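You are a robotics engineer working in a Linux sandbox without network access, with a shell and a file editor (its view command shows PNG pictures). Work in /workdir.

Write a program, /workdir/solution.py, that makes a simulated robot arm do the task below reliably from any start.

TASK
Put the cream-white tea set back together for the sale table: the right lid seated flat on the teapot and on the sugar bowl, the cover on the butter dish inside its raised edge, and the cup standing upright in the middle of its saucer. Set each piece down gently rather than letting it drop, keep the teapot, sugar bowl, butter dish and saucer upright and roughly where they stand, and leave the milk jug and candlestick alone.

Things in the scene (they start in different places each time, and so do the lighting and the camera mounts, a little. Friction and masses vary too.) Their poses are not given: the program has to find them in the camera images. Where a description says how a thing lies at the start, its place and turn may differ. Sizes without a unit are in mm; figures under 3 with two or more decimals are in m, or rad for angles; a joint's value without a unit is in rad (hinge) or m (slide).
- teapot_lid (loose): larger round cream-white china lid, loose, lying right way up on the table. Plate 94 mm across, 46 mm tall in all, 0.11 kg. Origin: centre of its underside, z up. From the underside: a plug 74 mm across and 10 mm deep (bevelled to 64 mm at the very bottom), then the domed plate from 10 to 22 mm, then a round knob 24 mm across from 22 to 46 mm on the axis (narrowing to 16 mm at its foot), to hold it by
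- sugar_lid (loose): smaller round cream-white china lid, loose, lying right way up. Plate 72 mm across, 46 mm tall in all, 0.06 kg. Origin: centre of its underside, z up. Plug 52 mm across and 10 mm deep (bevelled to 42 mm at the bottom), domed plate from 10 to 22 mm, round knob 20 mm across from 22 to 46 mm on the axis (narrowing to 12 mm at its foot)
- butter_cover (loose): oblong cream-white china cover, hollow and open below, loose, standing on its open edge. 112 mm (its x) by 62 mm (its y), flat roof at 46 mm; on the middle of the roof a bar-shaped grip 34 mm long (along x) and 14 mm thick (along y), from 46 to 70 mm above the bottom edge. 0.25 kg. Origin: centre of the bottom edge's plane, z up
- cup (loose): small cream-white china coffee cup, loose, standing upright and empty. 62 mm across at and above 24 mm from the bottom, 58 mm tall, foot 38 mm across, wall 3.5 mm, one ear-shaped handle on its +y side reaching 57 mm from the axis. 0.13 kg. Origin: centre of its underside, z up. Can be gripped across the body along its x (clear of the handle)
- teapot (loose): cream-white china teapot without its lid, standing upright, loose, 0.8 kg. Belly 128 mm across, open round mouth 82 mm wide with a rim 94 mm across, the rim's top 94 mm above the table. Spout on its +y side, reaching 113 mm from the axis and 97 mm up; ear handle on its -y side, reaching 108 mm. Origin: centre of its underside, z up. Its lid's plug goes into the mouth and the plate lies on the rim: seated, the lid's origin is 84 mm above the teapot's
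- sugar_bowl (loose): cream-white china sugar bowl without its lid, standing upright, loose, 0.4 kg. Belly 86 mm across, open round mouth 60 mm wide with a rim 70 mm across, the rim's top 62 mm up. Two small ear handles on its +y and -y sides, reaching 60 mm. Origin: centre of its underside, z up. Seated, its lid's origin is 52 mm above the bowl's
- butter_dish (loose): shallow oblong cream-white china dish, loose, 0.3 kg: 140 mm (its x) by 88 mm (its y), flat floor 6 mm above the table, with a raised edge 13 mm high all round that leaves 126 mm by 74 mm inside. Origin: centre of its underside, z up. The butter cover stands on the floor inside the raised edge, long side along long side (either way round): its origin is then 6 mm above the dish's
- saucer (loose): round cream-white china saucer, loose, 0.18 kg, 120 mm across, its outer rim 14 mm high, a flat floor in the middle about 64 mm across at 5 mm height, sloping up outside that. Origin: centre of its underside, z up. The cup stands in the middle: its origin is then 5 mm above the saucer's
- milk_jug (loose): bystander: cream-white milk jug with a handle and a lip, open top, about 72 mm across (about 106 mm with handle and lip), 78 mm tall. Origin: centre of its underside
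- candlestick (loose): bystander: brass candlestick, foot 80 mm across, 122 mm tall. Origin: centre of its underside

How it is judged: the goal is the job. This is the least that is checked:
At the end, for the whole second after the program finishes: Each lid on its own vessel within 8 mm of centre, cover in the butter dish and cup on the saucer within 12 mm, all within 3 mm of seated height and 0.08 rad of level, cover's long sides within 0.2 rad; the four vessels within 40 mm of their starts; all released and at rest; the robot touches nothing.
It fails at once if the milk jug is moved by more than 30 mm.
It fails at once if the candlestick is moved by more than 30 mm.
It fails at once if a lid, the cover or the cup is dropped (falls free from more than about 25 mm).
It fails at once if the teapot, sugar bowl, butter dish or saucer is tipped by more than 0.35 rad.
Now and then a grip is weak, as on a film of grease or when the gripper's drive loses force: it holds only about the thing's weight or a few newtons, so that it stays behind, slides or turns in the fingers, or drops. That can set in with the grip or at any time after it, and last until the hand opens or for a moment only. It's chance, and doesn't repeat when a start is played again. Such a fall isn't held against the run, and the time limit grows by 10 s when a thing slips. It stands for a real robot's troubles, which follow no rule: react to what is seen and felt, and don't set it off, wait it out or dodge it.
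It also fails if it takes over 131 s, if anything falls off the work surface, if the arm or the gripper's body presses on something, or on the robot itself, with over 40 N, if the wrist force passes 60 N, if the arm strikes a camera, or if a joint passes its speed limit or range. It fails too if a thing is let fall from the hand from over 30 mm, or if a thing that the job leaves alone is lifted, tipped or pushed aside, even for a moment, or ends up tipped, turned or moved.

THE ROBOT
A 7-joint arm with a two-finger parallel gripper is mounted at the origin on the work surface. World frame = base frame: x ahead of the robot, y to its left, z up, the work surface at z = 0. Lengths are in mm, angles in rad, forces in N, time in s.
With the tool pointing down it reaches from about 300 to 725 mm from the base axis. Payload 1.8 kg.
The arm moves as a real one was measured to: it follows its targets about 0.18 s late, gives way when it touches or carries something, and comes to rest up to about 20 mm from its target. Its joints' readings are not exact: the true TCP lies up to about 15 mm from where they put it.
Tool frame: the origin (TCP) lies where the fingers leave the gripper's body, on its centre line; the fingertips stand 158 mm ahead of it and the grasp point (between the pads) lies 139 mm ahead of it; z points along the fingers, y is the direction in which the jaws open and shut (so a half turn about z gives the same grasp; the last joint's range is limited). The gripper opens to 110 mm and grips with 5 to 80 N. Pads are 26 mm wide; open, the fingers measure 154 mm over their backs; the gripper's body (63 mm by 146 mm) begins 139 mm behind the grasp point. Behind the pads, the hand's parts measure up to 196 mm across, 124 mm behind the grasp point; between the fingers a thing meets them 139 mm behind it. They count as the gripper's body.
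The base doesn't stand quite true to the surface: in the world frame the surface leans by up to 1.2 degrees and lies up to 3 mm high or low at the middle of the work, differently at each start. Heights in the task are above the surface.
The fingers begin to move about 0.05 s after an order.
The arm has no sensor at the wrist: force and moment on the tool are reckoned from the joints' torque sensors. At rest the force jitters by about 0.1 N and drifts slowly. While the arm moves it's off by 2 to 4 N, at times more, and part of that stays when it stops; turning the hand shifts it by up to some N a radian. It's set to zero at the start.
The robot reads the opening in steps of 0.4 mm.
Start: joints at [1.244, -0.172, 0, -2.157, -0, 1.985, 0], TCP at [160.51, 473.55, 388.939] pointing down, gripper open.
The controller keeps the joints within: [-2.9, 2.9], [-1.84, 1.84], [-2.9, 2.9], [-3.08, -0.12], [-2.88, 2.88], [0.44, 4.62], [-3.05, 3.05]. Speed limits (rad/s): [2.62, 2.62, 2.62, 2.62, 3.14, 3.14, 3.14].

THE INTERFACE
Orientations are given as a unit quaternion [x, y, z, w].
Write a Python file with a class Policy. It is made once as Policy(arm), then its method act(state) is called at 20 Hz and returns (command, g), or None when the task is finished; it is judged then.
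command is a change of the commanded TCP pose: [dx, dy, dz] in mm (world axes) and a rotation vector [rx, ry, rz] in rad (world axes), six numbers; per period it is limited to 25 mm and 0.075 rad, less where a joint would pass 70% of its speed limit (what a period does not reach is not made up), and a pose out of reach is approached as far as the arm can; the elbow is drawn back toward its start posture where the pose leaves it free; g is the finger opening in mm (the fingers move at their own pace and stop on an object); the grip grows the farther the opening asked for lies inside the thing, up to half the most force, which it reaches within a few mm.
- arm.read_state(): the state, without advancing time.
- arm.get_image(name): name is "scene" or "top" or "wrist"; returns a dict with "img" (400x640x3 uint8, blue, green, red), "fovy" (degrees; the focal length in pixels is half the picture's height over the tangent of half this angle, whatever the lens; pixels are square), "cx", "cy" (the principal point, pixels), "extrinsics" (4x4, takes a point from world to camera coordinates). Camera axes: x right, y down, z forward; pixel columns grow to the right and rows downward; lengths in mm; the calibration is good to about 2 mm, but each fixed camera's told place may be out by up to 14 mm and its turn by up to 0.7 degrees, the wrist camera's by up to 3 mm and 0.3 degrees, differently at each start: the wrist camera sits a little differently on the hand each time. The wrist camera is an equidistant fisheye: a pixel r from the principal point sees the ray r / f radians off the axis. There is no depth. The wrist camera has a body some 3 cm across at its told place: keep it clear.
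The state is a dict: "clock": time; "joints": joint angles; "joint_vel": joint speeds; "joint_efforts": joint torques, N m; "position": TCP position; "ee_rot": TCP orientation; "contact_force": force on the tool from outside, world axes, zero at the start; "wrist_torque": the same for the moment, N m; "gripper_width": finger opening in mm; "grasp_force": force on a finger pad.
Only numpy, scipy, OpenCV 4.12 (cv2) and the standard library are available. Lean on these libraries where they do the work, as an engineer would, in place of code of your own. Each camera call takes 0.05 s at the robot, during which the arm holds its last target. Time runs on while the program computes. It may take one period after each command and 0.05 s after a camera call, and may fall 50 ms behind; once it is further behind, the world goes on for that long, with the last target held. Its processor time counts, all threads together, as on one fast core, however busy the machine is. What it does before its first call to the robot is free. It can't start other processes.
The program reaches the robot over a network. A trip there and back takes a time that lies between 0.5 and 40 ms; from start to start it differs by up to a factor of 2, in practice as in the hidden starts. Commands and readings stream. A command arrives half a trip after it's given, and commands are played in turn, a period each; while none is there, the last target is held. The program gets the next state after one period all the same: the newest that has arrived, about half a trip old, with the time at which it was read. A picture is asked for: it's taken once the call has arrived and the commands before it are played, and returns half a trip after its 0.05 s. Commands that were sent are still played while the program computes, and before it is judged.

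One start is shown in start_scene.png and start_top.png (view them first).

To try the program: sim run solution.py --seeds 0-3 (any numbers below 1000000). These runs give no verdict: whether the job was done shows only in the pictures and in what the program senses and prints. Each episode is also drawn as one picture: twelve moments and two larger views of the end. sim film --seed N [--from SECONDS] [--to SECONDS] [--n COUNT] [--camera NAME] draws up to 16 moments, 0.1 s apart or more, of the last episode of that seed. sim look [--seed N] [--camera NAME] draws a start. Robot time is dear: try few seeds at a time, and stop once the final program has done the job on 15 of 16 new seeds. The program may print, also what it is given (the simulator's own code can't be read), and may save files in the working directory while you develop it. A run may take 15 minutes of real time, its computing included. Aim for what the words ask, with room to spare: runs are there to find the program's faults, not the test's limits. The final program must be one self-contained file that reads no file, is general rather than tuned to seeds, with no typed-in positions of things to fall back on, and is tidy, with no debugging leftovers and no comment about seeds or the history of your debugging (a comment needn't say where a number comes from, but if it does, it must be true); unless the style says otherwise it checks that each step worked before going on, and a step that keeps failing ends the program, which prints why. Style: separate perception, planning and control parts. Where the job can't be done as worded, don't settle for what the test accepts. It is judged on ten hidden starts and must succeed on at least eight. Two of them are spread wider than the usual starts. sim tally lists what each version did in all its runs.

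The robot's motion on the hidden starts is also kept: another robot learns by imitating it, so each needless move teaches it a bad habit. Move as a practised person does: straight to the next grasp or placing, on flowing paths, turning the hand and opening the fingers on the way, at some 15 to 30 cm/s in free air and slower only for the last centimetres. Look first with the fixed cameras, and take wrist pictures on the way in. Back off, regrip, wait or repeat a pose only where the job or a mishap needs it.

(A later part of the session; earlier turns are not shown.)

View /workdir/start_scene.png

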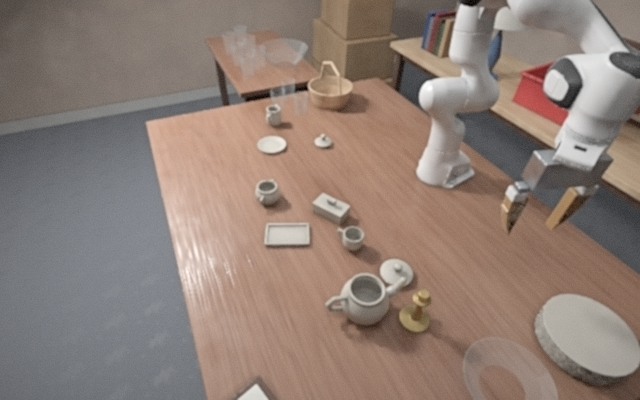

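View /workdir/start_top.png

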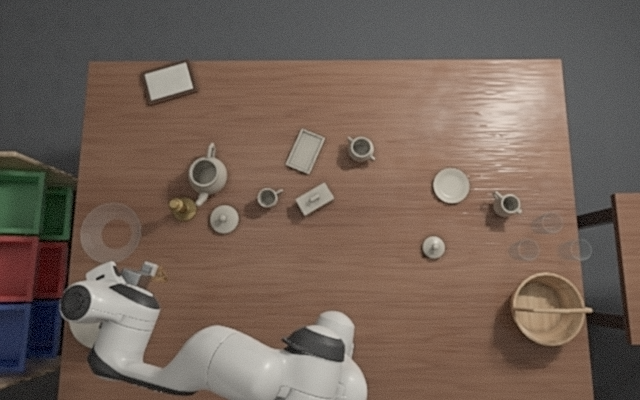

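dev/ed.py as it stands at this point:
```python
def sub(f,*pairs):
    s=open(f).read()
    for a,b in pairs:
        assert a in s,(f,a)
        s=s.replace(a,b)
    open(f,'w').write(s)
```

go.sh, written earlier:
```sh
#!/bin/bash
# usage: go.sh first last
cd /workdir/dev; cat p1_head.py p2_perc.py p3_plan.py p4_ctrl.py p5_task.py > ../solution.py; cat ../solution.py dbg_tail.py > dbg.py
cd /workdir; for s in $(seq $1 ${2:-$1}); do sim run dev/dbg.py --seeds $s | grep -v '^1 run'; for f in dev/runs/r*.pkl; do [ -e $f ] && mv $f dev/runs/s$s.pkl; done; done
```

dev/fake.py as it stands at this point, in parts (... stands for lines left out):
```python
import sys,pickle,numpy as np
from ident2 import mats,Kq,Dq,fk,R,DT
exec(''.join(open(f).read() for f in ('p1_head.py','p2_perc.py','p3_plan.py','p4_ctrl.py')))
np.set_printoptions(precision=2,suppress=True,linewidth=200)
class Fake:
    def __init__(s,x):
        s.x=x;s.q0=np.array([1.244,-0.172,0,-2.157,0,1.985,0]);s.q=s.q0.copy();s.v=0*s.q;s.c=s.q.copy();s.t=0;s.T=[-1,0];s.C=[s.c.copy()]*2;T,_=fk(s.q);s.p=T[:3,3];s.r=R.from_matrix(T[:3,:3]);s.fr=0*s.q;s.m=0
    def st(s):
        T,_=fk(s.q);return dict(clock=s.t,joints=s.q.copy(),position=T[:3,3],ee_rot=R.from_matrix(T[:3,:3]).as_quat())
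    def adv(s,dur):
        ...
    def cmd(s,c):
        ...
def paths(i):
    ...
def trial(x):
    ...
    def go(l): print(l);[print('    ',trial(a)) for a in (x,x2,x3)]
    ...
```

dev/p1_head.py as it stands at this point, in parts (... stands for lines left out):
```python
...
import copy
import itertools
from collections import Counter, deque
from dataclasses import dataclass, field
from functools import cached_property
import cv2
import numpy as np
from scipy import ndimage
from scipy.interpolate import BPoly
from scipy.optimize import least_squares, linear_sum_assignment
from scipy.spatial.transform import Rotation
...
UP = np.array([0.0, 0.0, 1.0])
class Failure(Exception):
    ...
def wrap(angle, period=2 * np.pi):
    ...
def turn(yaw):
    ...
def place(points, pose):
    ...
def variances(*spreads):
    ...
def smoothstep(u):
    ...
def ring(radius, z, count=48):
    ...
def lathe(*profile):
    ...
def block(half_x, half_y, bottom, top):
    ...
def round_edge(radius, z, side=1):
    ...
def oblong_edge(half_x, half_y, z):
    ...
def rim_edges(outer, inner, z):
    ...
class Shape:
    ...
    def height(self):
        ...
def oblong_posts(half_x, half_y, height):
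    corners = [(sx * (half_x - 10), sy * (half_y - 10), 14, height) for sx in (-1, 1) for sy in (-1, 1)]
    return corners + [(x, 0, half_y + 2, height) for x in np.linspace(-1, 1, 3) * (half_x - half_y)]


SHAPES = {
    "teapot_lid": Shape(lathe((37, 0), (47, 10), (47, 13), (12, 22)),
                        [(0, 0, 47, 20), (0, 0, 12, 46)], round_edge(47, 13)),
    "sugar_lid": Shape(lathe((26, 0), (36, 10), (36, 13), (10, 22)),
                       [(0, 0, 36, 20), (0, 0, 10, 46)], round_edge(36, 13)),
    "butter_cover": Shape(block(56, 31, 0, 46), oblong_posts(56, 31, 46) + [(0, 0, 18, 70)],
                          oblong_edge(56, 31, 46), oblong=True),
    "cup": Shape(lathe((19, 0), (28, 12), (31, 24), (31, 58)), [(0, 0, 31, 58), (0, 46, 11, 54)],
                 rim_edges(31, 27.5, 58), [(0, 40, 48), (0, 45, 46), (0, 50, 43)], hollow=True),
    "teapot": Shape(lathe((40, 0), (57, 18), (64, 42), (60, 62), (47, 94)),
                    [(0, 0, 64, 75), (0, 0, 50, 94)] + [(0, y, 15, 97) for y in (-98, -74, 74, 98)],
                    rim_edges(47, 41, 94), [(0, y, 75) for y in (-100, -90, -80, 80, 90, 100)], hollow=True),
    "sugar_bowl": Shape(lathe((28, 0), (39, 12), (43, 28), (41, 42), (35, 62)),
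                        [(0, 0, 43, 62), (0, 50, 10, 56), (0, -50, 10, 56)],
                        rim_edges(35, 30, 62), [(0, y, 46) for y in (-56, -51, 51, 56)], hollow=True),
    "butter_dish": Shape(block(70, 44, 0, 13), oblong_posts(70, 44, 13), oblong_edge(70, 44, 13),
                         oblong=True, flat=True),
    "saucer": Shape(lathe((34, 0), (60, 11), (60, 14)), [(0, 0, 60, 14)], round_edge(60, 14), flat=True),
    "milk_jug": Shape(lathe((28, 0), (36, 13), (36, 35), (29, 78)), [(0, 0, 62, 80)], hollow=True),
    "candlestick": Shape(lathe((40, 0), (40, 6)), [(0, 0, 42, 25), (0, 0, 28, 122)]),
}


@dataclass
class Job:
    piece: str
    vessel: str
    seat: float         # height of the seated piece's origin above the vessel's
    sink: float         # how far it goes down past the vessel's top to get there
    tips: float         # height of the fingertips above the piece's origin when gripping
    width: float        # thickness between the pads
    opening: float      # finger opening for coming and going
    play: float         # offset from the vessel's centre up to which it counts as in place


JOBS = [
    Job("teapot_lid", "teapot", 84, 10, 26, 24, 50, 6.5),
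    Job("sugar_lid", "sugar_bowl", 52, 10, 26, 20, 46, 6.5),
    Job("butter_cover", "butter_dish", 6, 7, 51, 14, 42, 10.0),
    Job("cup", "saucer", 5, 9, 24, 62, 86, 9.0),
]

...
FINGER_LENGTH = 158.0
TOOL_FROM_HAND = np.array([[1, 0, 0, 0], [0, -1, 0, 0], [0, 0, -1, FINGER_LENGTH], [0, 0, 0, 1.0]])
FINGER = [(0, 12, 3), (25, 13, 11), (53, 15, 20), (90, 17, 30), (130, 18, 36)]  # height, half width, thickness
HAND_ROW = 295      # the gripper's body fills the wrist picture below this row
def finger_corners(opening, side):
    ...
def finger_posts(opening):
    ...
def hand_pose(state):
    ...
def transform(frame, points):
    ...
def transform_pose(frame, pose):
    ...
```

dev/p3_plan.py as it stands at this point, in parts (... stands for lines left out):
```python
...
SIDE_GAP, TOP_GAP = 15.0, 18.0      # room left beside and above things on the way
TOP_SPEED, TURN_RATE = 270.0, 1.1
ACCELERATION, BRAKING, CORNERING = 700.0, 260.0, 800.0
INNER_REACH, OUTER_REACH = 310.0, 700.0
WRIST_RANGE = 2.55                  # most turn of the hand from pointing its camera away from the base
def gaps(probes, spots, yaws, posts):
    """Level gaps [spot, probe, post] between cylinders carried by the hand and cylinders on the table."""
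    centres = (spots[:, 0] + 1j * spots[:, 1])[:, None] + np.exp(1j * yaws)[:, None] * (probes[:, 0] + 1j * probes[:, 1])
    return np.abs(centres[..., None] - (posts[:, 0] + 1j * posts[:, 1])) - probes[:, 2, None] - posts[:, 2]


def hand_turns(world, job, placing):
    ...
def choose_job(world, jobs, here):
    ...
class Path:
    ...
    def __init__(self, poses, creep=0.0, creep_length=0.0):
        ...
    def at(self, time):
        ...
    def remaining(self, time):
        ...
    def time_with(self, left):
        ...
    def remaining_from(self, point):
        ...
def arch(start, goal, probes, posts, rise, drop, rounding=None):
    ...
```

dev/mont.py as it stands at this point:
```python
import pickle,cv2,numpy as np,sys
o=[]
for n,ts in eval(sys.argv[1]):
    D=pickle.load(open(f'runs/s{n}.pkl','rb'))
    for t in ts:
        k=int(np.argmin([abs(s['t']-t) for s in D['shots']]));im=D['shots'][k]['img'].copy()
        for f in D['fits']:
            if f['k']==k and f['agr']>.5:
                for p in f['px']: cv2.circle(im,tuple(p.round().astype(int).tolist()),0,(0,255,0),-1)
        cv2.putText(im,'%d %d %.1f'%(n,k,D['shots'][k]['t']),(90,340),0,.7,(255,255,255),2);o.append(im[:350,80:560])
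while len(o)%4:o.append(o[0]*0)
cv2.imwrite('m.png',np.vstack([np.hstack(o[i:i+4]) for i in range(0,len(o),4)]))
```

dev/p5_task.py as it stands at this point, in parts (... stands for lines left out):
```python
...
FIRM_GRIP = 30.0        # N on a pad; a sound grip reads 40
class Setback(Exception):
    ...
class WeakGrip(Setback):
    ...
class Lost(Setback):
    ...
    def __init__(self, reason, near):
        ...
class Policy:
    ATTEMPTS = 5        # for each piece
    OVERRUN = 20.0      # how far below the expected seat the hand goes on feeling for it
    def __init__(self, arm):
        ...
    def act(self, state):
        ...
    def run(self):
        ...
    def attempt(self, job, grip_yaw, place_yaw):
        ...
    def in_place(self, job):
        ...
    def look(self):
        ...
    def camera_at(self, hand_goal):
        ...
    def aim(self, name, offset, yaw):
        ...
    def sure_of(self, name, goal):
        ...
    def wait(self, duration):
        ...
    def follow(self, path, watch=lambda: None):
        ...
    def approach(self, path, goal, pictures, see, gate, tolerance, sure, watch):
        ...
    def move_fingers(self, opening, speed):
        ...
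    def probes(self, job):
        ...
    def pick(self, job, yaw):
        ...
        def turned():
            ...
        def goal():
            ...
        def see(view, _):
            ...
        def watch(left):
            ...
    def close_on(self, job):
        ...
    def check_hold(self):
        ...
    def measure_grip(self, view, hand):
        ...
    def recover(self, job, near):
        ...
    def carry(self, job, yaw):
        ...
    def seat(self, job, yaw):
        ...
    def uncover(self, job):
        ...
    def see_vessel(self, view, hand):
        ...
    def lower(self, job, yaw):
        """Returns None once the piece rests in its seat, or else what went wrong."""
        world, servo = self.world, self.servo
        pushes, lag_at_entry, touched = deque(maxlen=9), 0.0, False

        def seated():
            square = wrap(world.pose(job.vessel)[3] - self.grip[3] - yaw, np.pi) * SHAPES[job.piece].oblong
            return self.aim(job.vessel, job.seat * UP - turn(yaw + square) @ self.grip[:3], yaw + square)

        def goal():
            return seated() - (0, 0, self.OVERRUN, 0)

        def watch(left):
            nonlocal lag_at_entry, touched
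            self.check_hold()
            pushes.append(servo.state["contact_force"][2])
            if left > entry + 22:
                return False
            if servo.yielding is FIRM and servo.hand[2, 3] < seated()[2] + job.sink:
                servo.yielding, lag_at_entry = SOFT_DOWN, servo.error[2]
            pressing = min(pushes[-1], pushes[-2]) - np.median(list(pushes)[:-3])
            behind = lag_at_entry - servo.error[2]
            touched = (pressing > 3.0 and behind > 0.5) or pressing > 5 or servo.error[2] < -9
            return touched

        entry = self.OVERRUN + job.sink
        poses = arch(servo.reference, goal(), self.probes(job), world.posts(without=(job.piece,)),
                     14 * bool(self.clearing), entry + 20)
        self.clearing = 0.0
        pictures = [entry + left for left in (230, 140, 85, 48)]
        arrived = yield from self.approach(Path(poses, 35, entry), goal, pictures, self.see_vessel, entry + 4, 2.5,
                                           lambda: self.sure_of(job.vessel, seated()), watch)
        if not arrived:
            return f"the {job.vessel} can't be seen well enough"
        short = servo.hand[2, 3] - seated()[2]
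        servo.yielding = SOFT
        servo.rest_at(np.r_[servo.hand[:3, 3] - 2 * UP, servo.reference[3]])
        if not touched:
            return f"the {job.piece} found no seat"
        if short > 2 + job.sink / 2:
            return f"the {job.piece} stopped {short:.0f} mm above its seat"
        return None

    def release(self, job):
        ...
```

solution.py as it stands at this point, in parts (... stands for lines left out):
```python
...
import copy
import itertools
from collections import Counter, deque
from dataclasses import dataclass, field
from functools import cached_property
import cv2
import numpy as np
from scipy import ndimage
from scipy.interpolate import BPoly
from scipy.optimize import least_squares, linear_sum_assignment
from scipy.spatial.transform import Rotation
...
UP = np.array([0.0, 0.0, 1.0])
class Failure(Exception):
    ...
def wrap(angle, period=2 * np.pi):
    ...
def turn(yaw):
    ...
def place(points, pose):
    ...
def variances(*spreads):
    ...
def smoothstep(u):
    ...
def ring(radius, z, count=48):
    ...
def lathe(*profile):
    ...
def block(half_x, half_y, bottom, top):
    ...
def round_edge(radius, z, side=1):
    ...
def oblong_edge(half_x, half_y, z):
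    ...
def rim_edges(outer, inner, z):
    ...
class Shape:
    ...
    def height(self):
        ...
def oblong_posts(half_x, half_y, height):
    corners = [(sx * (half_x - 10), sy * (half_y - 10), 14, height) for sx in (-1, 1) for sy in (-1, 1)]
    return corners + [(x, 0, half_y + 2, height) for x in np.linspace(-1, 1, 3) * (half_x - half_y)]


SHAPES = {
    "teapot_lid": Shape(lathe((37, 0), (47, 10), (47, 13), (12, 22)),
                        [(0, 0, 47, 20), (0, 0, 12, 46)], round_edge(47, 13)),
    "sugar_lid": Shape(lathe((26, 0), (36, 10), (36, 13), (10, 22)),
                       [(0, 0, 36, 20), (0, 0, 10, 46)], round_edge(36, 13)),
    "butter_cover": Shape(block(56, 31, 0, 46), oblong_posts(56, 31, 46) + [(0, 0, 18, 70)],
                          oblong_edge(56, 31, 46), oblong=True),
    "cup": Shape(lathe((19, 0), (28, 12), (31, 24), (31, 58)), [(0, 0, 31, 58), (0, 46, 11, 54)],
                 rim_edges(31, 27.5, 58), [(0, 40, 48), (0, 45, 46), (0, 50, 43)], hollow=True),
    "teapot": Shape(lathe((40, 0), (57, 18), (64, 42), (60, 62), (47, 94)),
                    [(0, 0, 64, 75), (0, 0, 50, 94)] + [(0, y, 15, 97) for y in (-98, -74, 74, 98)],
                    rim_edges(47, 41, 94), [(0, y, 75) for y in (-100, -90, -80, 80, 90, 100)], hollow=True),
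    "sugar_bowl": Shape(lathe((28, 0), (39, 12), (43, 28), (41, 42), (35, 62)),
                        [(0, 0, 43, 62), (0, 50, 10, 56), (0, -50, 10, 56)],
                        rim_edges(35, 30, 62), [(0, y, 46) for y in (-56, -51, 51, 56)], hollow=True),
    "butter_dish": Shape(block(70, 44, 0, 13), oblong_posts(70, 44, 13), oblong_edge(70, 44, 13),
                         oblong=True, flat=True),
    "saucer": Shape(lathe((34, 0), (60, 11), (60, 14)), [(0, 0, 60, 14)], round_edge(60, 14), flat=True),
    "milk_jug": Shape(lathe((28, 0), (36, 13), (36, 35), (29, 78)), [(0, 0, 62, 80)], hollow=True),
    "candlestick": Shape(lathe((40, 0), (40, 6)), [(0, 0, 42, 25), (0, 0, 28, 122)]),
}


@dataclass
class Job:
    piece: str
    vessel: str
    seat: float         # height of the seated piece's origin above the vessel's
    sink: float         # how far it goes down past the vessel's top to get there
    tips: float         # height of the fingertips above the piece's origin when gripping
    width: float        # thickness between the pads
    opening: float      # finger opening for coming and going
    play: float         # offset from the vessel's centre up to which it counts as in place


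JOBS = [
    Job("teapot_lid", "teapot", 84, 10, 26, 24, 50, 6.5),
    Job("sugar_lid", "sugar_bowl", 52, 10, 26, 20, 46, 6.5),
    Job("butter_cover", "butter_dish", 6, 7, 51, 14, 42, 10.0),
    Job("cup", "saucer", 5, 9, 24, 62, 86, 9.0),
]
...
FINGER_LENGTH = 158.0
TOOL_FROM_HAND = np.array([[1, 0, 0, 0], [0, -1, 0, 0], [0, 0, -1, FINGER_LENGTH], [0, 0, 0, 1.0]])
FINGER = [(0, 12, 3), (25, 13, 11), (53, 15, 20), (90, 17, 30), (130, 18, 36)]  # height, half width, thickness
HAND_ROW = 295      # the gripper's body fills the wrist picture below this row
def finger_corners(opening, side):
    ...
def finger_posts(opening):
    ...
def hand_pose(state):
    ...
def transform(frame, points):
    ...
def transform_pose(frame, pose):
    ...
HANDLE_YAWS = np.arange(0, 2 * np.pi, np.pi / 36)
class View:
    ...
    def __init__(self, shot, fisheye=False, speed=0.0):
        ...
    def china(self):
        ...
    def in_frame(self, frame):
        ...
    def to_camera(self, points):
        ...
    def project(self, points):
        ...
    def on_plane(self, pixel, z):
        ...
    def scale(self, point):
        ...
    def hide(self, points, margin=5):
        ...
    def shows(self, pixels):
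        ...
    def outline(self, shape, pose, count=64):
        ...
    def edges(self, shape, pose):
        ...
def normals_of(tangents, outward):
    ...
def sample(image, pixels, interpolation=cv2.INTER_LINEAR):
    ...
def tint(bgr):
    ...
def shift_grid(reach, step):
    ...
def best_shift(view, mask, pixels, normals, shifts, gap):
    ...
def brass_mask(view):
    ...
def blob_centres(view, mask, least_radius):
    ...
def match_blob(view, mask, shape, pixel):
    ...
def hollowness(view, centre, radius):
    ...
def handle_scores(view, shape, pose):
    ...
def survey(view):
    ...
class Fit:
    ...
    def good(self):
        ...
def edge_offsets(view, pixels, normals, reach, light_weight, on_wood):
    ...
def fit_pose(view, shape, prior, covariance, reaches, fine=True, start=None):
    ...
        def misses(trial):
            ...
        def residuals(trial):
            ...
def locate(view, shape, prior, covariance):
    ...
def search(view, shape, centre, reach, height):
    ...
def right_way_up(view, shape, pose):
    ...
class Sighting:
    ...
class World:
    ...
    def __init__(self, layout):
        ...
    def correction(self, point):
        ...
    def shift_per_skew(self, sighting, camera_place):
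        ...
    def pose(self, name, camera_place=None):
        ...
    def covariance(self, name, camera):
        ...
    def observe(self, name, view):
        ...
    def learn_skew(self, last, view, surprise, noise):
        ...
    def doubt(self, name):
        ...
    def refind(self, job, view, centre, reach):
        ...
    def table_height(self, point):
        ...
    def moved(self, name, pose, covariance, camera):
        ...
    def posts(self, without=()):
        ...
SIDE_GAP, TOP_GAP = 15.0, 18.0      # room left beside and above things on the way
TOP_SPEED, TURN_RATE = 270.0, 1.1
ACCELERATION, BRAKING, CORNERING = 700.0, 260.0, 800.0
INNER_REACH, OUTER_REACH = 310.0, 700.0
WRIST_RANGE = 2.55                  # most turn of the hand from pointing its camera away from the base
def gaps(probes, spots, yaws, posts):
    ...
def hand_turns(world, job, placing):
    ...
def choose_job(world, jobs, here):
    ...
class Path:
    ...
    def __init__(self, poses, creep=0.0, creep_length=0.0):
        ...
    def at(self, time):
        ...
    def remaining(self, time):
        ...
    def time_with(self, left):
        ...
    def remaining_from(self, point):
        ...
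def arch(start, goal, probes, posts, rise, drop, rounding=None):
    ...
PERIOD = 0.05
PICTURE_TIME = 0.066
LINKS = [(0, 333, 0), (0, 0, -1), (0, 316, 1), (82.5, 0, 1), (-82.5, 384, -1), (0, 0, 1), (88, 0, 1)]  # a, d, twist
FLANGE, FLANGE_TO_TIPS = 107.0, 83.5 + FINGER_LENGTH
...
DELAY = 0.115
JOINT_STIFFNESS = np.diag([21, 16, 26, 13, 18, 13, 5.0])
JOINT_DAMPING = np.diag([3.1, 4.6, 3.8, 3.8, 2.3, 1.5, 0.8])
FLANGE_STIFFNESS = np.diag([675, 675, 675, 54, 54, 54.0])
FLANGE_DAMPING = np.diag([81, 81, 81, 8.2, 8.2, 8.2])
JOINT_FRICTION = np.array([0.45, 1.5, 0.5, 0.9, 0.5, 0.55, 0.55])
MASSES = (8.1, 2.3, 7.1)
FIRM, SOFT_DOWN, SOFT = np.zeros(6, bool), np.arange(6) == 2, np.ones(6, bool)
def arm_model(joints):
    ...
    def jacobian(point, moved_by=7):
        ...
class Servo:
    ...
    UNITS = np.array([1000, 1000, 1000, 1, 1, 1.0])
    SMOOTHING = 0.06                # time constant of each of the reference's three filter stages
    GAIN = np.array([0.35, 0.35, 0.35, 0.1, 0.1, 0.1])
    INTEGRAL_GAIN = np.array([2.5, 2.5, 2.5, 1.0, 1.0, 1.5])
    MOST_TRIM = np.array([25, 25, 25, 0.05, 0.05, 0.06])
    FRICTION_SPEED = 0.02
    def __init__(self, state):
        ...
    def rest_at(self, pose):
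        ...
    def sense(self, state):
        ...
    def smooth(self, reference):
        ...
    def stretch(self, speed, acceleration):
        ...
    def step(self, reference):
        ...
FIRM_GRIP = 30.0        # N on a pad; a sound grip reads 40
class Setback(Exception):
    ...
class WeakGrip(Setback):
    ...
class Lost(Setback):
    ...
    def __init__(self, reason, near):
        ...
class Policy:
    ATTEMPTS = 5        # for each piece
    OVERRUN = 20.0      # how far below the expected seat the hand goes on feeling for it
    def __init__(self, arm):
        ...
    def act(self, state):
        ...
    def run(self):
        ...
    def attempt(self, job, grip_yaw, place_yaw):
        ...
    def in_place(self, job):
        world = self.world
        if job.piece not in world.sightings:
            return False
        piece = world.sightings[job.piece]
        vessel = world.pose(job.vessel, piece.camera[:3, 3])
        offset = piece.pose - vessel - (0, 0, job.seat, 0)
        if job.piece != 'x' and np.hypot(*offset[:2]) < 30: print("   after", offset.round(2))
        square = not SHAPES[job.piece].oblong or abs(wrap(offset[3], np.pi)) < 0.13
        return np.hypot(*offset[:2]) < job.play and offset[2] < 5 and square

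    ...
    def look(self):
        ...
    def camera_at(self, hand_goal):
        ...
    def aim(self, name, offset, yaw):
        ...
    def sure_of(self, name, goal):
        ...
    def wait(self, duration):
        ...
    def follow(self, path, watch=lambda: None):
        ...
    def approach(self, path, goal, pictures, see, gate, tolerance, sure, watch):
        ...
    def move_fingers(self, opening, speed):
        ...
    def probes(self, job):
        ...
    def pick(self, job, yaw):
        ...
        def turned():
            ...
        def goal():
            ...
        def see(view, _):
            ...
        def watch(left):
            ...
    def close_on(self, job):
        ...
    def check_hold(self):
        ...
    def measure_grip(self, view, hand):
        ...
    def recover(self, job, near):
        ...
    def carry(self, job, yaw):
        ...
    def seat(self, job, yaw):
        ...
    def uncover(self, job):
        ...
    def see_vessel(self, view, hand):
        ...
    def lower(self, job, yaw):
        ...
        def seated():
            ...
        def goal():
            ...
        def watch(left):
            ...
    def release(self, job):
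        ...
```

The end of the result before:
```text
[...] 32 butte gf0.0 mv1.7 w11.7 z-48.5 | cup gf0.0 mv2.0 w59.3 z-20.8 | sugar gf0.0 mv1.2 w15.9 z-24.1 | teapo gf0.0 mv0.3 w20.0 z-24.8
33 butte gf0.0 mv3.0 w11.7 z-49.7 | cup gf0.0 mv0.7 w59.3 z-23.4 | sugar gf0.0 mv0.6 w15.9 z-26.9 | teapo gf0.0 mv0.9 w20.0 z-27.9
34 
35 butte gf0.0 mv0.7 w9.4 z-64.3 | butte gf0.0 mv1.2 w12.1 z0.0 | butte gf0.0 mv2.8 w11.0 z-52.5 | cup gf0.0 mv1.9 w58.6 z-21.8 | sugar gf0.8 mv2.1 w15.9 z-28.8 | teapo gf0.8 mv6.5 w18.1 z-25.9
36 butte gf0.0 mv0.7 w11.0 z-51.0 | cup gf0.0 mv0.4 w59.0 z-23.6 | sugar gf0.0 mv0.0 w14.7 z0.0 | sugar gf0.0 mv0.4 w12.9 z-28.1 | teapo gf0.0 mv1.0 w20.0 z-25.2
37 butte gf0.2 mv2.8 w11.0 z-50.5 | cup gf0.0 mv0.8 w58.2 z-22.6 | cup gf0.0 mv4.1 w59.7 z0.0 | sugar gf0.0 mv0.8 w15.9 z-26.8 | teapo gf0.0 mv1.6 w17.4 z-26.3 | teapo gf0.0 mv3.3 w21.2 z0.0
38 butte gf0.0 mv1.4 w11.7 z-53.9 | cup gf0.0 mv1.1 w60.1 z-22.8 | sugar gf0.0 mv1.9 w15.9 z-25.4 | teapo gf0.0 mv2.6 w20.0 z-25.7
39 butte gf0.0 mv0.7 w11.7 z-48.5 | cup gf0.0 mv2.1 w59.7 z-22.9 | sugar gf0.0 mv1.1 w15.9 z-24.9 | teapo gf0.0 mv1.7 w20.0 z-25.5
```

```bash
cd /workdir/dev && python3 - <<'E'
from ed import sub
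sub('p1_head.py',('84, 10, 26,','84, 10, 27.5,'),('52, 10, 26,','52, 10, 27.5,'),('6, 7, 51,','6, 7, 52,'))
sub('p3_plan.py',('''    centres = (spots[:, 0] + 1j * spots[:, 1])[:, None] + np.exp(1j * yaws)[:, None] * (probes[:, 0] + 1j * probes[:, 1])
    return np.abs(centres[..., None] - (posts[:, 0] + 1j * posts[:, 1])) - probes[:, 2, None] - posts[:, 2]''',
'''    spot, probe, post = (rows[:, 0] + 1j * rows[:, 1] for rows in (spots, probes, posts))
    centres = spot[:, None] + np.exp(1j * yaws)[:, None] * probe
    return np.abs(centres[..., None] - post) - probes[:, 2, None] - posts[:, 2]'''))
E
./go.sh 34; ./go.sh 40 43
```

```text
seed 34: ran (29.3 s, 0.11 s of it while the program computed)
  peaks (forces smoothed over 0.04 s; joint_speed as a share of its limit): {'wrist_N': 7.33, 'joint_speed': 0.56}
  printed:
       cup miss [-0.2  1.3  0.1] grip [  0.3   0.2 -23.3   2.2] 5.3
           after [-0.11  1.23  0.1   3.57]
       sugar_lid miss [ 0.8  0.5 -4. ] grip [  0.4  -0.6 -29.6  -0.6] 12.6
           after [-0.6   0.17 -5.11 -1.76]
       teapot_lid miss [ 0.7  1.  -0.8] grip [ -0.1  -0.6 -29.5   0.2] 19.0
           after [ 0.52  0.7  -1.19 -1.76]
       butter_cover miss [ 2.1 -2.1  1.3] grip [ -1.1  -0.1 -56.    0. ] 26.6
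           after [ 2.64 -0.86  2.02  0.02]
    The tea set is together.
seed 34 drawn, picture: /workdir/pics/film_61_34.png
seed 40: ran (28.77 s, 0.27 s of it while the program computed)
  peaks (forces smoothed over 0.04 s; joint_speed as a share of its limit): {'wrist_N': 7.69, 'joint_speed': 0.47}
  printed:
       sugar_lid miss [ 1.   0.5 -2.8] grip [ -2.3   2.2 -30.3  -0.8] 7.4
           after [ 0.48 -0.54 -2.96 -6.29]
       teapot_lid miss [-0.5  2.  -3.1] grip [ -1.6   1.4 -27.1   0.2] 13.0
           after [-0.36  1.76 -3.02 -4.33]
       cup miss [ 1.8 -1.1  0.2] grip [  0.1   1.4 -23.6   1.4] 20.1
           after [ 2.03 -0.97  0.01  1.76]
       butter_cover miss [0.8 0.5 0.2] grip [ -1.6   1.  -51.8   3.1] 26.0
           after [ 0.73  0.43  0.28 -0.  ]
    The tea set is together.
seed 40 drawn, picture: /workdir/pics/film_62_40.png
seed 41: ran (27.32 s, 0.11 s of it while the program computed)
  peaks (forces smoothed over 0.04 s; joint_speed as a share of its limit): {'wrist_N': 7.63, 'joint_speed': 0.38}
  printed:
       butter_cover miss [1.2 1.4 1. ] grip [ -0.8  -1.3 -52.2  -0. ] 7.2
           after [ 1.18  0.29  0.23 -3.12]
       sugar_lid miss [-0.5  0.4  2.4] grip [  0.   -1.8 -25.9   0.2] 12.2
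           after [-0.75 -0.34  1.8  -0.6 ]
       cup miss [0.1 0.7 0.6] grip [  0.5  -0.6 -25.1   1.6] 18.3
           after [0.54 1.22 0.64 1.37]
       teapot_lid miss [ 0.7 -0.1  4.3] grip [  0.3  -2.3 -25.4   0.2] 24.5
           after [ 0.53 -0.55  4.31 -0.  ]
    The tea set is together.
seed 41 drawn, picture: /workdir/pics/film_63_41.png
seed 42: ran (28.97 s, 0.15 s of it while the program computed)
  peaks (forces smoothed over 0.04 s; joint_speed as a share of its limit): {'wrist_N': 5.63, 'joint_speed': 0.49}
  printed:
    3.4 s: the grip on the sugar_lid is weak
       WEAK at 3.43 sugar_lid [435. 214.  34.]
       sugar_lid miss [-1.3  1.4 -4.3] grip [  1.3  -0.9 -29.9  -0.6] 7.9
           after [-2.04  1.05 -4.51 -3.33]
       cup miss [ 1.5 -0.7 -0.2] grip [  0.3  -0.3 -23.7   4.4] 14.0
           after [ 1.91 -0.46  0.31  4.95]
       teapot_lid miss [-0.3 -0.6  0.3] grip [ -0.1  -0.  -26.9  -0.2] 19.9
           after [-0.01 -0.46 -0.41 -1.76]
       butter_cover miss [ 0.3 -0.   3.6] grip [ -2.6  -0.  -56.    0. ] 26.2
           after [ 0.75 -0.87  3.07  0.  ]
    The tea set is together.
seed 42 drawn, picture: /workdir/pics/film_64_42.png
seed 43: ran (27.67 s, 0.16 s of it while the program computed)
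  peaks (forces smoothed over 0.04 s; joint_speed as a share of its limit): {'wrist_N': 7.66, 'joint_speed': 0.42}
  printed:
       butter_cover miss [-0.1 -0.6  0.9] grip [ -0.8  -1.4 -50.9   0. ] 7.0
           after [ 2.02 -0.71  0.42 -3.13]
       sugar_lid miss [ 0.6 -1.2 -0.3] grip [ -2.5  -1.6 -29.6   1.2] 12.5
           after [ 0.77 -1.68 -0.15 -0.39]
       teapot_lid miss [-0.8  1.2 -4.5] grip [ -0.2  -1.2 -25.6   0.2] 18.0
           after [-0.77  0.77 -4.58 -2.16]
       cup miss [ 1.6 -1.6  1.5] grip [  0.5  -0.5 -22.6   4.6] 24.8
           after [ 1.71 -1.19  1.43  5.01]
    The tea set is together.
seed 43 drawn, picture: /workdir/pics/film_65_43.png
```

View /workdir/pics/film_63_41.png

```bash
cd /workdir/dev && cat > t_clear.py <<'E'
"""least clearance of fingers, hand body and held piece to the other things, from logs"""
import pickle,sys
exec(open('../solution.py').read())
for n in sys.argv[1:]:
    D=pickle.load(open(f'runs/s{n}.pkl','rb'));w=World(survey(View(D['shots'][1])))
    for f in D['fits']:
        if f['pose'][0]>100 and f['agr']>.8 and f['name'] in ('teapot','sugar_bowl','saucer','butter_dish'): w.anchors[f['name']]=(w.layout[f['name']][:3],(f['pose']-w.layout[f['name']])[:3])
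    res={}
    for name in ('milk_jug','candlestick','teapot','sugar_bowl'):
        P=w.posts(without=[k for k in SHAPES if k!=name]);best=(999,0)
        for l in D['log']:
            H=l['hand'];wd=l['st']['gripper_width'];pts=[np.array([(x,s*(wd/2+y),z) for z in np.linspace(0,130,14) for x in (-np.interp(z,[f[0] for f in FINGER],[f[1] for f in FINGER]),np.interp(z,[f[0] for f in FINGER],[f[1] for f in FINGER])) for y in (0,np.interp(z,[f[0] for f in FINGER],[f[2] for f in FINGER]))]) for s in (-1,1)]
            pts.append(block(32,98,143,158));pts.append(np.array([[85,18,205.]]))
            own=[j for j in JOBS if j.vessel==name]
            if own and np.linalg.norm(H[:2,3]-w.pose(name)[:2])<25: continue
            if l['held']:
                j=[j for j in JOBS if j.piece==l['held']][0];b=SHAPES[j.piece].body
                pts.append(b-(0,0,j.tips))
            p=transform(H,np.vstack(pts))
            dr=np.linalg.norm(p[:,None,:2]-P[:,:2],axis=2)-P[:,2];dz=p[:,2,None]-P[:,3]
            d=np.where((dr<0)&(dz<0),np.maximum(dr,dz),np.hypot(dr.clip(0),dz.clip(0))).min()
            if d<best[0]:best=(round(d),round(l['st']['clock'],1))
        res[name]=best
    print(n,res)
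E
python3 t_clear.py 30 31 32 33 34 35 36 37 38 39 40 41 42 43
```

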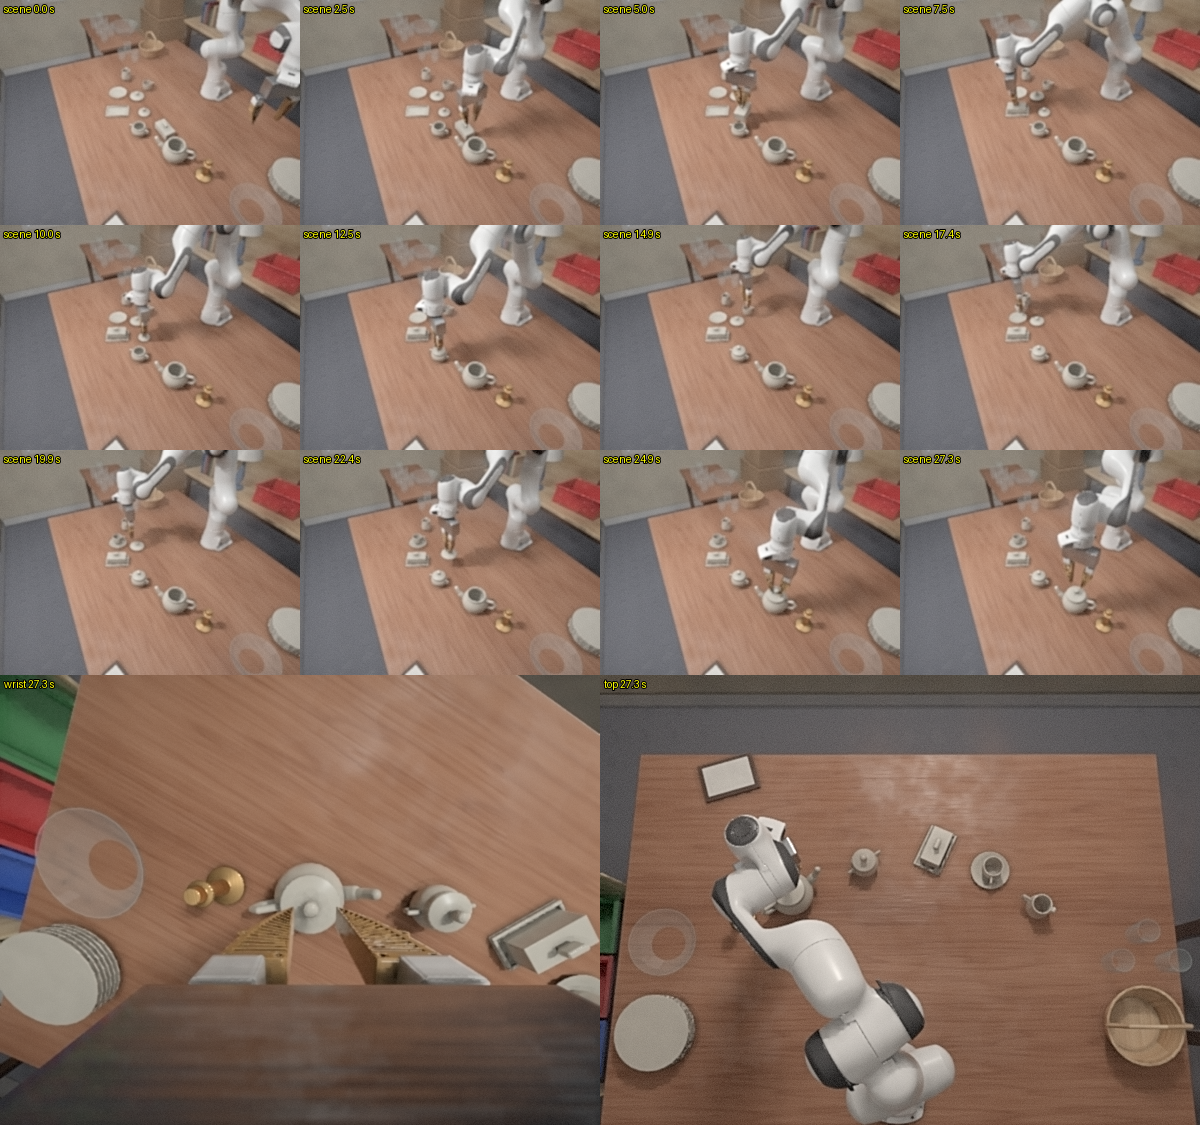

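```text
30 {'milk_jug': (124, 17.9), 'candlestick': (46, 24.5), 'teapot': (20, 16.6), 'sugar_bowl': (28, 4.3)}
31 {'milk_jug': (39, 23.8), 'candlestick': (132, 15.4), 'teapot': (23, 11.6), 'sugar_bowl': (25, 21.6)}
32 {'milk_jug': (15, 21.9), 'candlestick': (43, 1.5), 'teapot': (31, 25.1), 'sugar_bowl': (34, 10.6)}
33 {'milk_jug': (85, 21.0), 'candlestick': (38, 10.6), 'teapot': (27, 5.6), 'sugar_bowl': (23, 24.4)}
34 {'milk_jug': (32, 12.6), 'candlestick': (48, 5.7), 'teapot': (17, 10.6), 'sugar_bowl': (46, 11.5)}
35 {'milk_jug': (56, 17.3), 'candlestick': (131, 30.0), 'teapot': (22, 11.0), 'sugar_bowl': (42, 5.4)}
36 {'milk_jug': (43, 25.3), 'candlestick': (52, 29.8), 'teapot': (17, 11.0), 'sugar_bowl': (37, 7.9)}
37 {'milk_jug': (54, 27.3), 'candlestick': (51, 15.9), 'teapot': (15, 4.8), 'sugar_bowl': (23, 5.0)}
38 {'milk_jug': (17, 26.0), 'candlestick': (46, 19.8), 'teapot': (24, 11.8), 'sugar_bowl': (35, 18.0)}
39 {'milk_jug': (30, 14.4), 'candlestick': (115, 5.7), 'teapot': (11, 19.0), 'sugar_bowl': (22, 4.6)}
40 {'milk_jug': (178, 14.5), 'candlestick': (65, 20.8), 'teapot': (38, 11.6), 'sugar_bowl': (31, 10.1)}
41 {'milk_jug': (46, 17.1), 'candlestick': (91, 23.9), 'teapot': (27, 23.3), 'sugar_bowl': (19, 11.1)}
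42 {'milk_jug': (26, 23.6), 'candlestick': (39, 14.5), 'teapot': (3, 25.9), 'sugar_bowl': (38, 6.5)}
43 {'milk_jug': (125, 6.3), 'candlestick': (43, 2.6), 'teapot': (19, 6.0), 'sugar_bowl': (27, 16.0)}
```

```bash
cd /workdir/dev && python3 show.py 42 pics 24.2 27; python3 show.py 42 log 25.2 26.6
```

View /workdir/dev/a.png

```text
25.23 [ 646.2 -322.7  122. ] [ 640.3 -322.4  167.2] e [ 2.8 -1.3  2.8] [-0.7 -0.9  0.1] trim [-0.6 -2.9  4.1] F [ 2.4  0.2 -1.4] g 0.0 w 10.2 gf 40.0 
25.27 [ 646.2 -322.7  113.9] [ 642.1 -321.6  160.9] e [ 2.7 -1.7  2.3] [-0.7 -0.9  0.2] trim [-0.3 -3.1  4.4] F [ 2.7 -1.7 -2. ] g 0.0 w 10.2 gf 40.0 
25.32 [ 646.2 -322.7  106.3] [ 644.7 -321.8  153.7] e [ 0.7 -1.1  1.4] [-0.6 -0.5  0.3] trim [-0.2 -3.2  4.6] F [ 2.4 -0.4 -1.5] g 0.0 w 10.2 gf 40.0 
25.38 [ 646.2 -322.7   99.5] [ 646.5 -322.3  146.1] e [-0.7 -0.6  0.6] [-0.4 -0.2  0.3] trim [-0.3 -3.3  4.7] F [ 0.9 -1.  -2.1] g 0.0 w 10.2 gf 40.0 
25.43 [ 646.  -321.9   87.5] [ 647.4 -322.7  138.2] e [-1.4  0.3 -0.8] [-0.3  0.1  0.3] trim [-0.6 -3.3  4.5] F [ 1.8 -1.5 -2.1] g 0.0 w 10.2 gf 40.0 
25.53 [ 646.  -321.7   82.8] [ 647.3 -323.4  120.6] e [-1.2  0.7 -0.5] [-0.2  0.2  0.3] trim [-0.8 -3.2  4.5] F [ 2.8 -1.2 -2. ] g 0.0 w 10.2 gf 40.0 
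25.58 [ 646.  -321.6   78.7] [ 646.6 -323.4  112.5] e [-0.5  0.7 -0.3] [-0.3  0.1  0.3] trim [-0.8 -3.1  4.4] F [ 2.3 -0.6 -2.9] g 0.0 w 10.2 gf 40.0 
25.63 [ 646.2 -321.1   71.9] [ 645.7 -323.2  105.2] e [1.4 0.5 0.1] [-0.3 -0.   0.3] trim [-0.5 -2.9  4.4] F [ 0.8 -0.2 -4.2] g 0.0 w 10.2 gf 40.0 
25.75 [ 646.2 -321.    69.8] [ 644.2 -322.4   90.6] e [1.8 0.3 0.6] [-0.3 -0.   0.3] trim [-0.3 -2.9  4.5] F [ 0.9 -0.9 -2.4] g 0.0 w 10.2 gf 40.0 
25.80 [ 646.2 -321.    68.1] [ 643.8 -321.9   85.5] e [2.2 0.  0.6] [-0.3 -0.1  0.3] trim [-0.  -2.9  4.6] F [ 0.9 -0.4 -2.7] g 0.0 w 10.2 gf 40.0 
25.85 [ 646.2 -320.9   66.3] [ 643.6 -321.3   81.3] e [ 2.5 -0.4  0.4] [-0.3 -0.1  0.3] trim [ 0.3 -2.9  4.6] F [ 1.3 -0.1 -3.3] g 0.0 w 10.2 gf 40.0 
25.90 [ 646.2 -320.9   64.6] [ 643.7 -320.8   77.9] e [ 2.4 -0.7  0.1] [-0.3 -0.2  0.2] trim [ 0.6 -3.   4.6] F [ 1.  -2.1 -3.4] g 0.0 w 10.2 gf 40.0 
25.95 [ 646.2 -320.9   62.8] [ 644.  -320.5   75.3] e [ 2.1 -0.9 -0.4] [-0.3 -0.2  0.2] trim [ 0.9 -3.1  4.6] F [ 1.5 -1.6 -4.3] g 0.0 w 10.2 gf 40.0 
26.00 [ 646.2 -320.9   61.1] [ 644.4 -320.2   73.2] e [ 1.7 -0.9 -0.9] [-0.3 -0.2  0.1] trim [ 1.1 -3.2  4.5] F [ 1.7  0.2 -3.9] g 0.0 w 10.2 gf 40.0 
26.05 [ 646.2 -320.9   59.3] [ 645.  -320.2   71.4] e [ 1.2 -0.9 -1.3] [-0.3 -0.1  0.1] trim [ 1.2 -3.3  4.3] F [ 2.3  0.7 -3.6] g 0.0 w 10.2 gf 40.0 
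26.10 [ 646.2 -320.9   57.6] [ 645.4 -320.3   69.7] e [ 0.8 -0.7 -1.7] [-0.2 -0.1  0.1] trim [ 1.3 -3.4  4.1] F [ 3.2 -0.5 -2.3] g 0.0 w 10.2 gf 40.0 Y
26.15 [ 646.2 -320.9   55.8] [ 645.8 -320.5   68. ] e [ 0.4 -0.4 -1.9] [-0.2 -0.1  0.1] trim [ 1.4 -3.5  4.1] F [ 2.4  0.1 -1.9] g 0.0 w 10.2 gf 40.0 Y
26.20 [ 646.2 -320.9   54.1] [ 646.1 -320.8   66.6] e [ 0.1 -0.1 -2.2] [-0.2 -0.1  0.1] trim [ 1.4 -3.5  4.1] F [-0.4  1.8 10.5] g 0.0 w 10.2 gf 40.0 Y
26.25 [ 646.5 -321.1   64.7] [ 646.5 -321.1   66.7] e [-0.3  0.2 -4.2] [-0.1 -0.   0.1] trim [ 1.3 -3.5  4.1] F [0.5 0.5 3.5] g 4.5 w 10.2 gf 40.0 Y
26.30 [ 646.5 -321.1   64.7] [ 646.8 -321.4   66.7] e [-0.3  0.3 -2. ] [-0.1  0.   0.1] trim [ 1.3 -3.5  4.1] F [0.6 0.8 2.2] g 9.0 w 10.2 gf 40.0 Y
26.35 [ 646.5 -321.1   64.7] [ 647.  -321.7   66.7] e [-0.5  0.6 -2. ] [-0.   0.1  0.1] trim [ 1.3 -3.5  4.1] F [0.7 0.7 3.3] g 13.5 w 10.2 gf 40.0 Y
26.40 [ 646.5 -321.1   64.7] [ 647.  -321.7   66.8] e [-0.6  0.6 -2.1] [0.  0.1 0.1] trim [ 1.3 -3.5  4.1] F [0.9 0.6 1.2] g 18.0 w 10.2 gf 40.0 Y
26.45 [ 646.5 -321.1   64.7] [ 647.  -321.7   66.8] e [-0.5  0.6 -2.1] [0.  0.1 0.1] trim [ 1.3 -3.5  4.1] F [1.  1.  1.3] g 26.0 w 12.1 gf 12.9 Y
26.50 [ 646.5 -321.1   64.7] [ 647.  -321.7   66.8] e [-0.5  0.6 -2.1] [0.  0.1 0.1] trim [ 1.3 -3.5  4.1] F [1.5 0.5 0.5] g 34.0 w 15.1 gf 0.0 Y
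26.55 [ 646.5 -321.1   64.7] [ 646.9 -321.9   66.8] e [-0.4  0.8 -2.1] [0.1 0.  0.1] trim [ 1.3 -3.5  4.1] F [1.3 0.1 0.3] g 42.0 w 20.4 gf 0.0 Y
26.60 [ 646.5 -321.1   64.7] [ 646.8 -322.2   66.8] e [-0.3  1.1 -2.1] [0.1 0.  0.1] trim [ 1.3 -3.5  4.1] F [0.8 0.2 0.2] g 42.0 w 27.6 gf 0.0 Y
```

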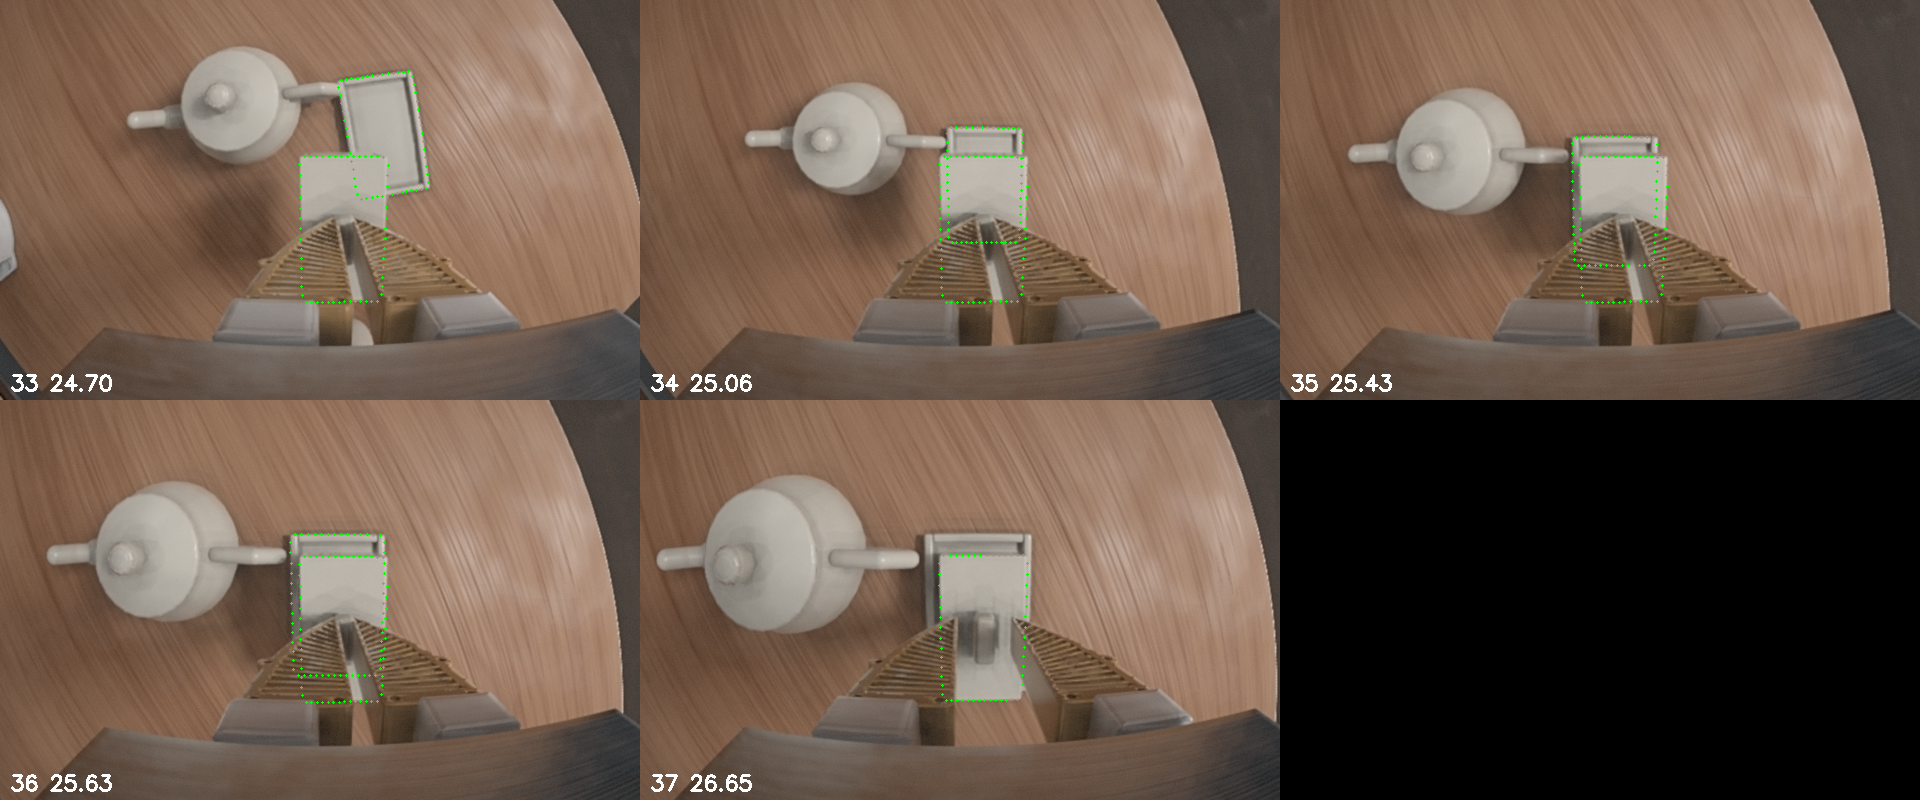

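```bash
cd /workdir/dev && python3 - <<'E'
from ed import sub
sub('p1_head.py',('''counts as in place

''','''counts as in place

    @property
    def most_height(self):
        """Measured height above the seat beyond which the piece is taken to rest on the vessel's top."""
        return 2 + self.sink / 2

'''))
sub('p5_task.py',('offset[2] < 5 and square','offset[2] < job.most_height and square'),('if short > 2 + job.sink / 2:','if short > job.most_height:'))
E
cat p1_head.py p2_perc.py p3_plan.py p4_ctrl.py p5_task.py > ../solution.py; cd ..; python3 -m pyflakes solution.py 2>&1 | head; python3 - <<'E'
import re,ast
s=open('solution.py').read();t=ast.parse(s)
names=set()
for n in ast.walk(t):
    if isinstance(n,(ast.FunctionDef,ast.ClassDef)):names.add(n.name)
    if isinstance(n,ast.Name) and isinstance(n.ctx,ast.Store):names.add(n.id)
    if isinstance(n,ast.Attribute) and isinstance(n.ctx,ast.Store):names.add(n.attr)
    if isinstance(n,ast.alias):names.add(n.asname or n.name)
print('used once:',[n for n in names if len(re.findall(r'\b'+n+r'\b',s))<2])
E
grep -n "print\|seed\|open(" solution.py; awk 'length>120' solution.py; wc -l solution.py; tail -c 200 solution.py | cat -A | tail -3; sim run solution.py --seeds 100-107
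```

```text
used once: ['Policy', 'act']
974:            print("The tea set is together.")
977:            print(f"Giving up: {failure}.")
1005:            print(f"{self.servo.clock:.1f} s: {lost}")
1008:            print(f"{self.servo.clock:.1f} s: {setback}")
1218:            print(f"{self.servo.clock:.1f} s: {weak}")
1231:            print(f"{self.servo.clock:.1f} s: {trouble}")
1306 solution.py
       servo.yielding = FIRM$
        if not world.confirm(job.piece, transform_pose(hand, self.grip), view):$
            raise Lost(f"the {job.piece} does not stand where it was let go", hand[:3, 3])$
seed 100: ran (29.8 s, 0.17 s of it while the program computed)
  peaks (forces smoothed over 0.04 s; joint_speed as a share of its limit): {'wrist_N': 8.12, 'joint_speed': 0.42}
  printed:
    3.2 s: the grip on the sugar_lid is weak
    The tea set is together.
seed 101: ran (29.65 s, 0.18 s of it while the program computed)
  peaks (forces smoothed over 0.04 s; joint_speed as a share of its limit): {'wrist_N': 7.86, 'joint_speed': 0.44}
  printed:
    The tea set is together.
seed 102: ran (24.98 s, 0.19 s of it while the program computed)
  peaks (forces smoothed over 0.04 s; joint_speed as a share of its limit): {'wrist_N': 6.93, 'joint_speed': 0.4}
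  printed:
    The tea set is together.
seed 103: ran (28.99 s, 0.17 s of it while the program computed)
  peaks (forces smoothed over 0.04 s; joint_speed as a share of its limit): {'wrist_N': 9.36, 'joint_speed': 0.43}
  printed:
    The tea set is together.
seed 104: ran (28.88 s, 0.22 s of it while the program computed)
  peaks (forces smoothed over 0.04 s; joint_speed as a share of its limit): {'wrist_N': 8.68, 'joint_speed': 0.45}
  printed:
    The tea set is together.
seed 105: ran (29.52 s, 0.19 s of it while the program computed)
  peaks (forces smoothed over 0.04 s; joint_speed as a share of its limit): {'wrist_N': 6.63, 'joint_speed': 0.39}
  printed:
    The tea set is together.
seed 106: ran (31.58 s, 0.19 s of it while the program computed)
  peaks (forces smoothed over 0.04 s; joint_speed as a share of its limit): {'wrist_N': 8.02, 'joint_speed': 0.44}
  printed:
    18.3 s: the grip on the teapot_lid is weak
    The tea set is together.
seed 107: ran (30.83 s, 0.23 s of it while the program computed)
  peaks (forces smoothed over 0.04 s; joint_speed as a share of its limit): {'wrist_N': 7.55, 'joint_speed': 0.42}
  printed:
    23.4 s: the grip on the cup is weak
    The tea set is together.
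seed 100 drawn, picture: /workdir/pics/film_73_100.png
seed 101 drawn, picture: /workdir/pics/film_73_101.png
seed 102 drawn, picture: /workdir/pics/film_73_102.png
seed 103 drawn, picture: /workdir/pics/film_73_103.png
seed 104 drawn, picture: /workdir/pics/film_73_104.png
seed 105 drawn, picture: /workdir/pics/film_73_105.png
seed 106 drawn, picture: /workdir/pics/film_73_106.png
seed 107 drawn, picture: /workdir/pics/film_73_107.png
8 run
```

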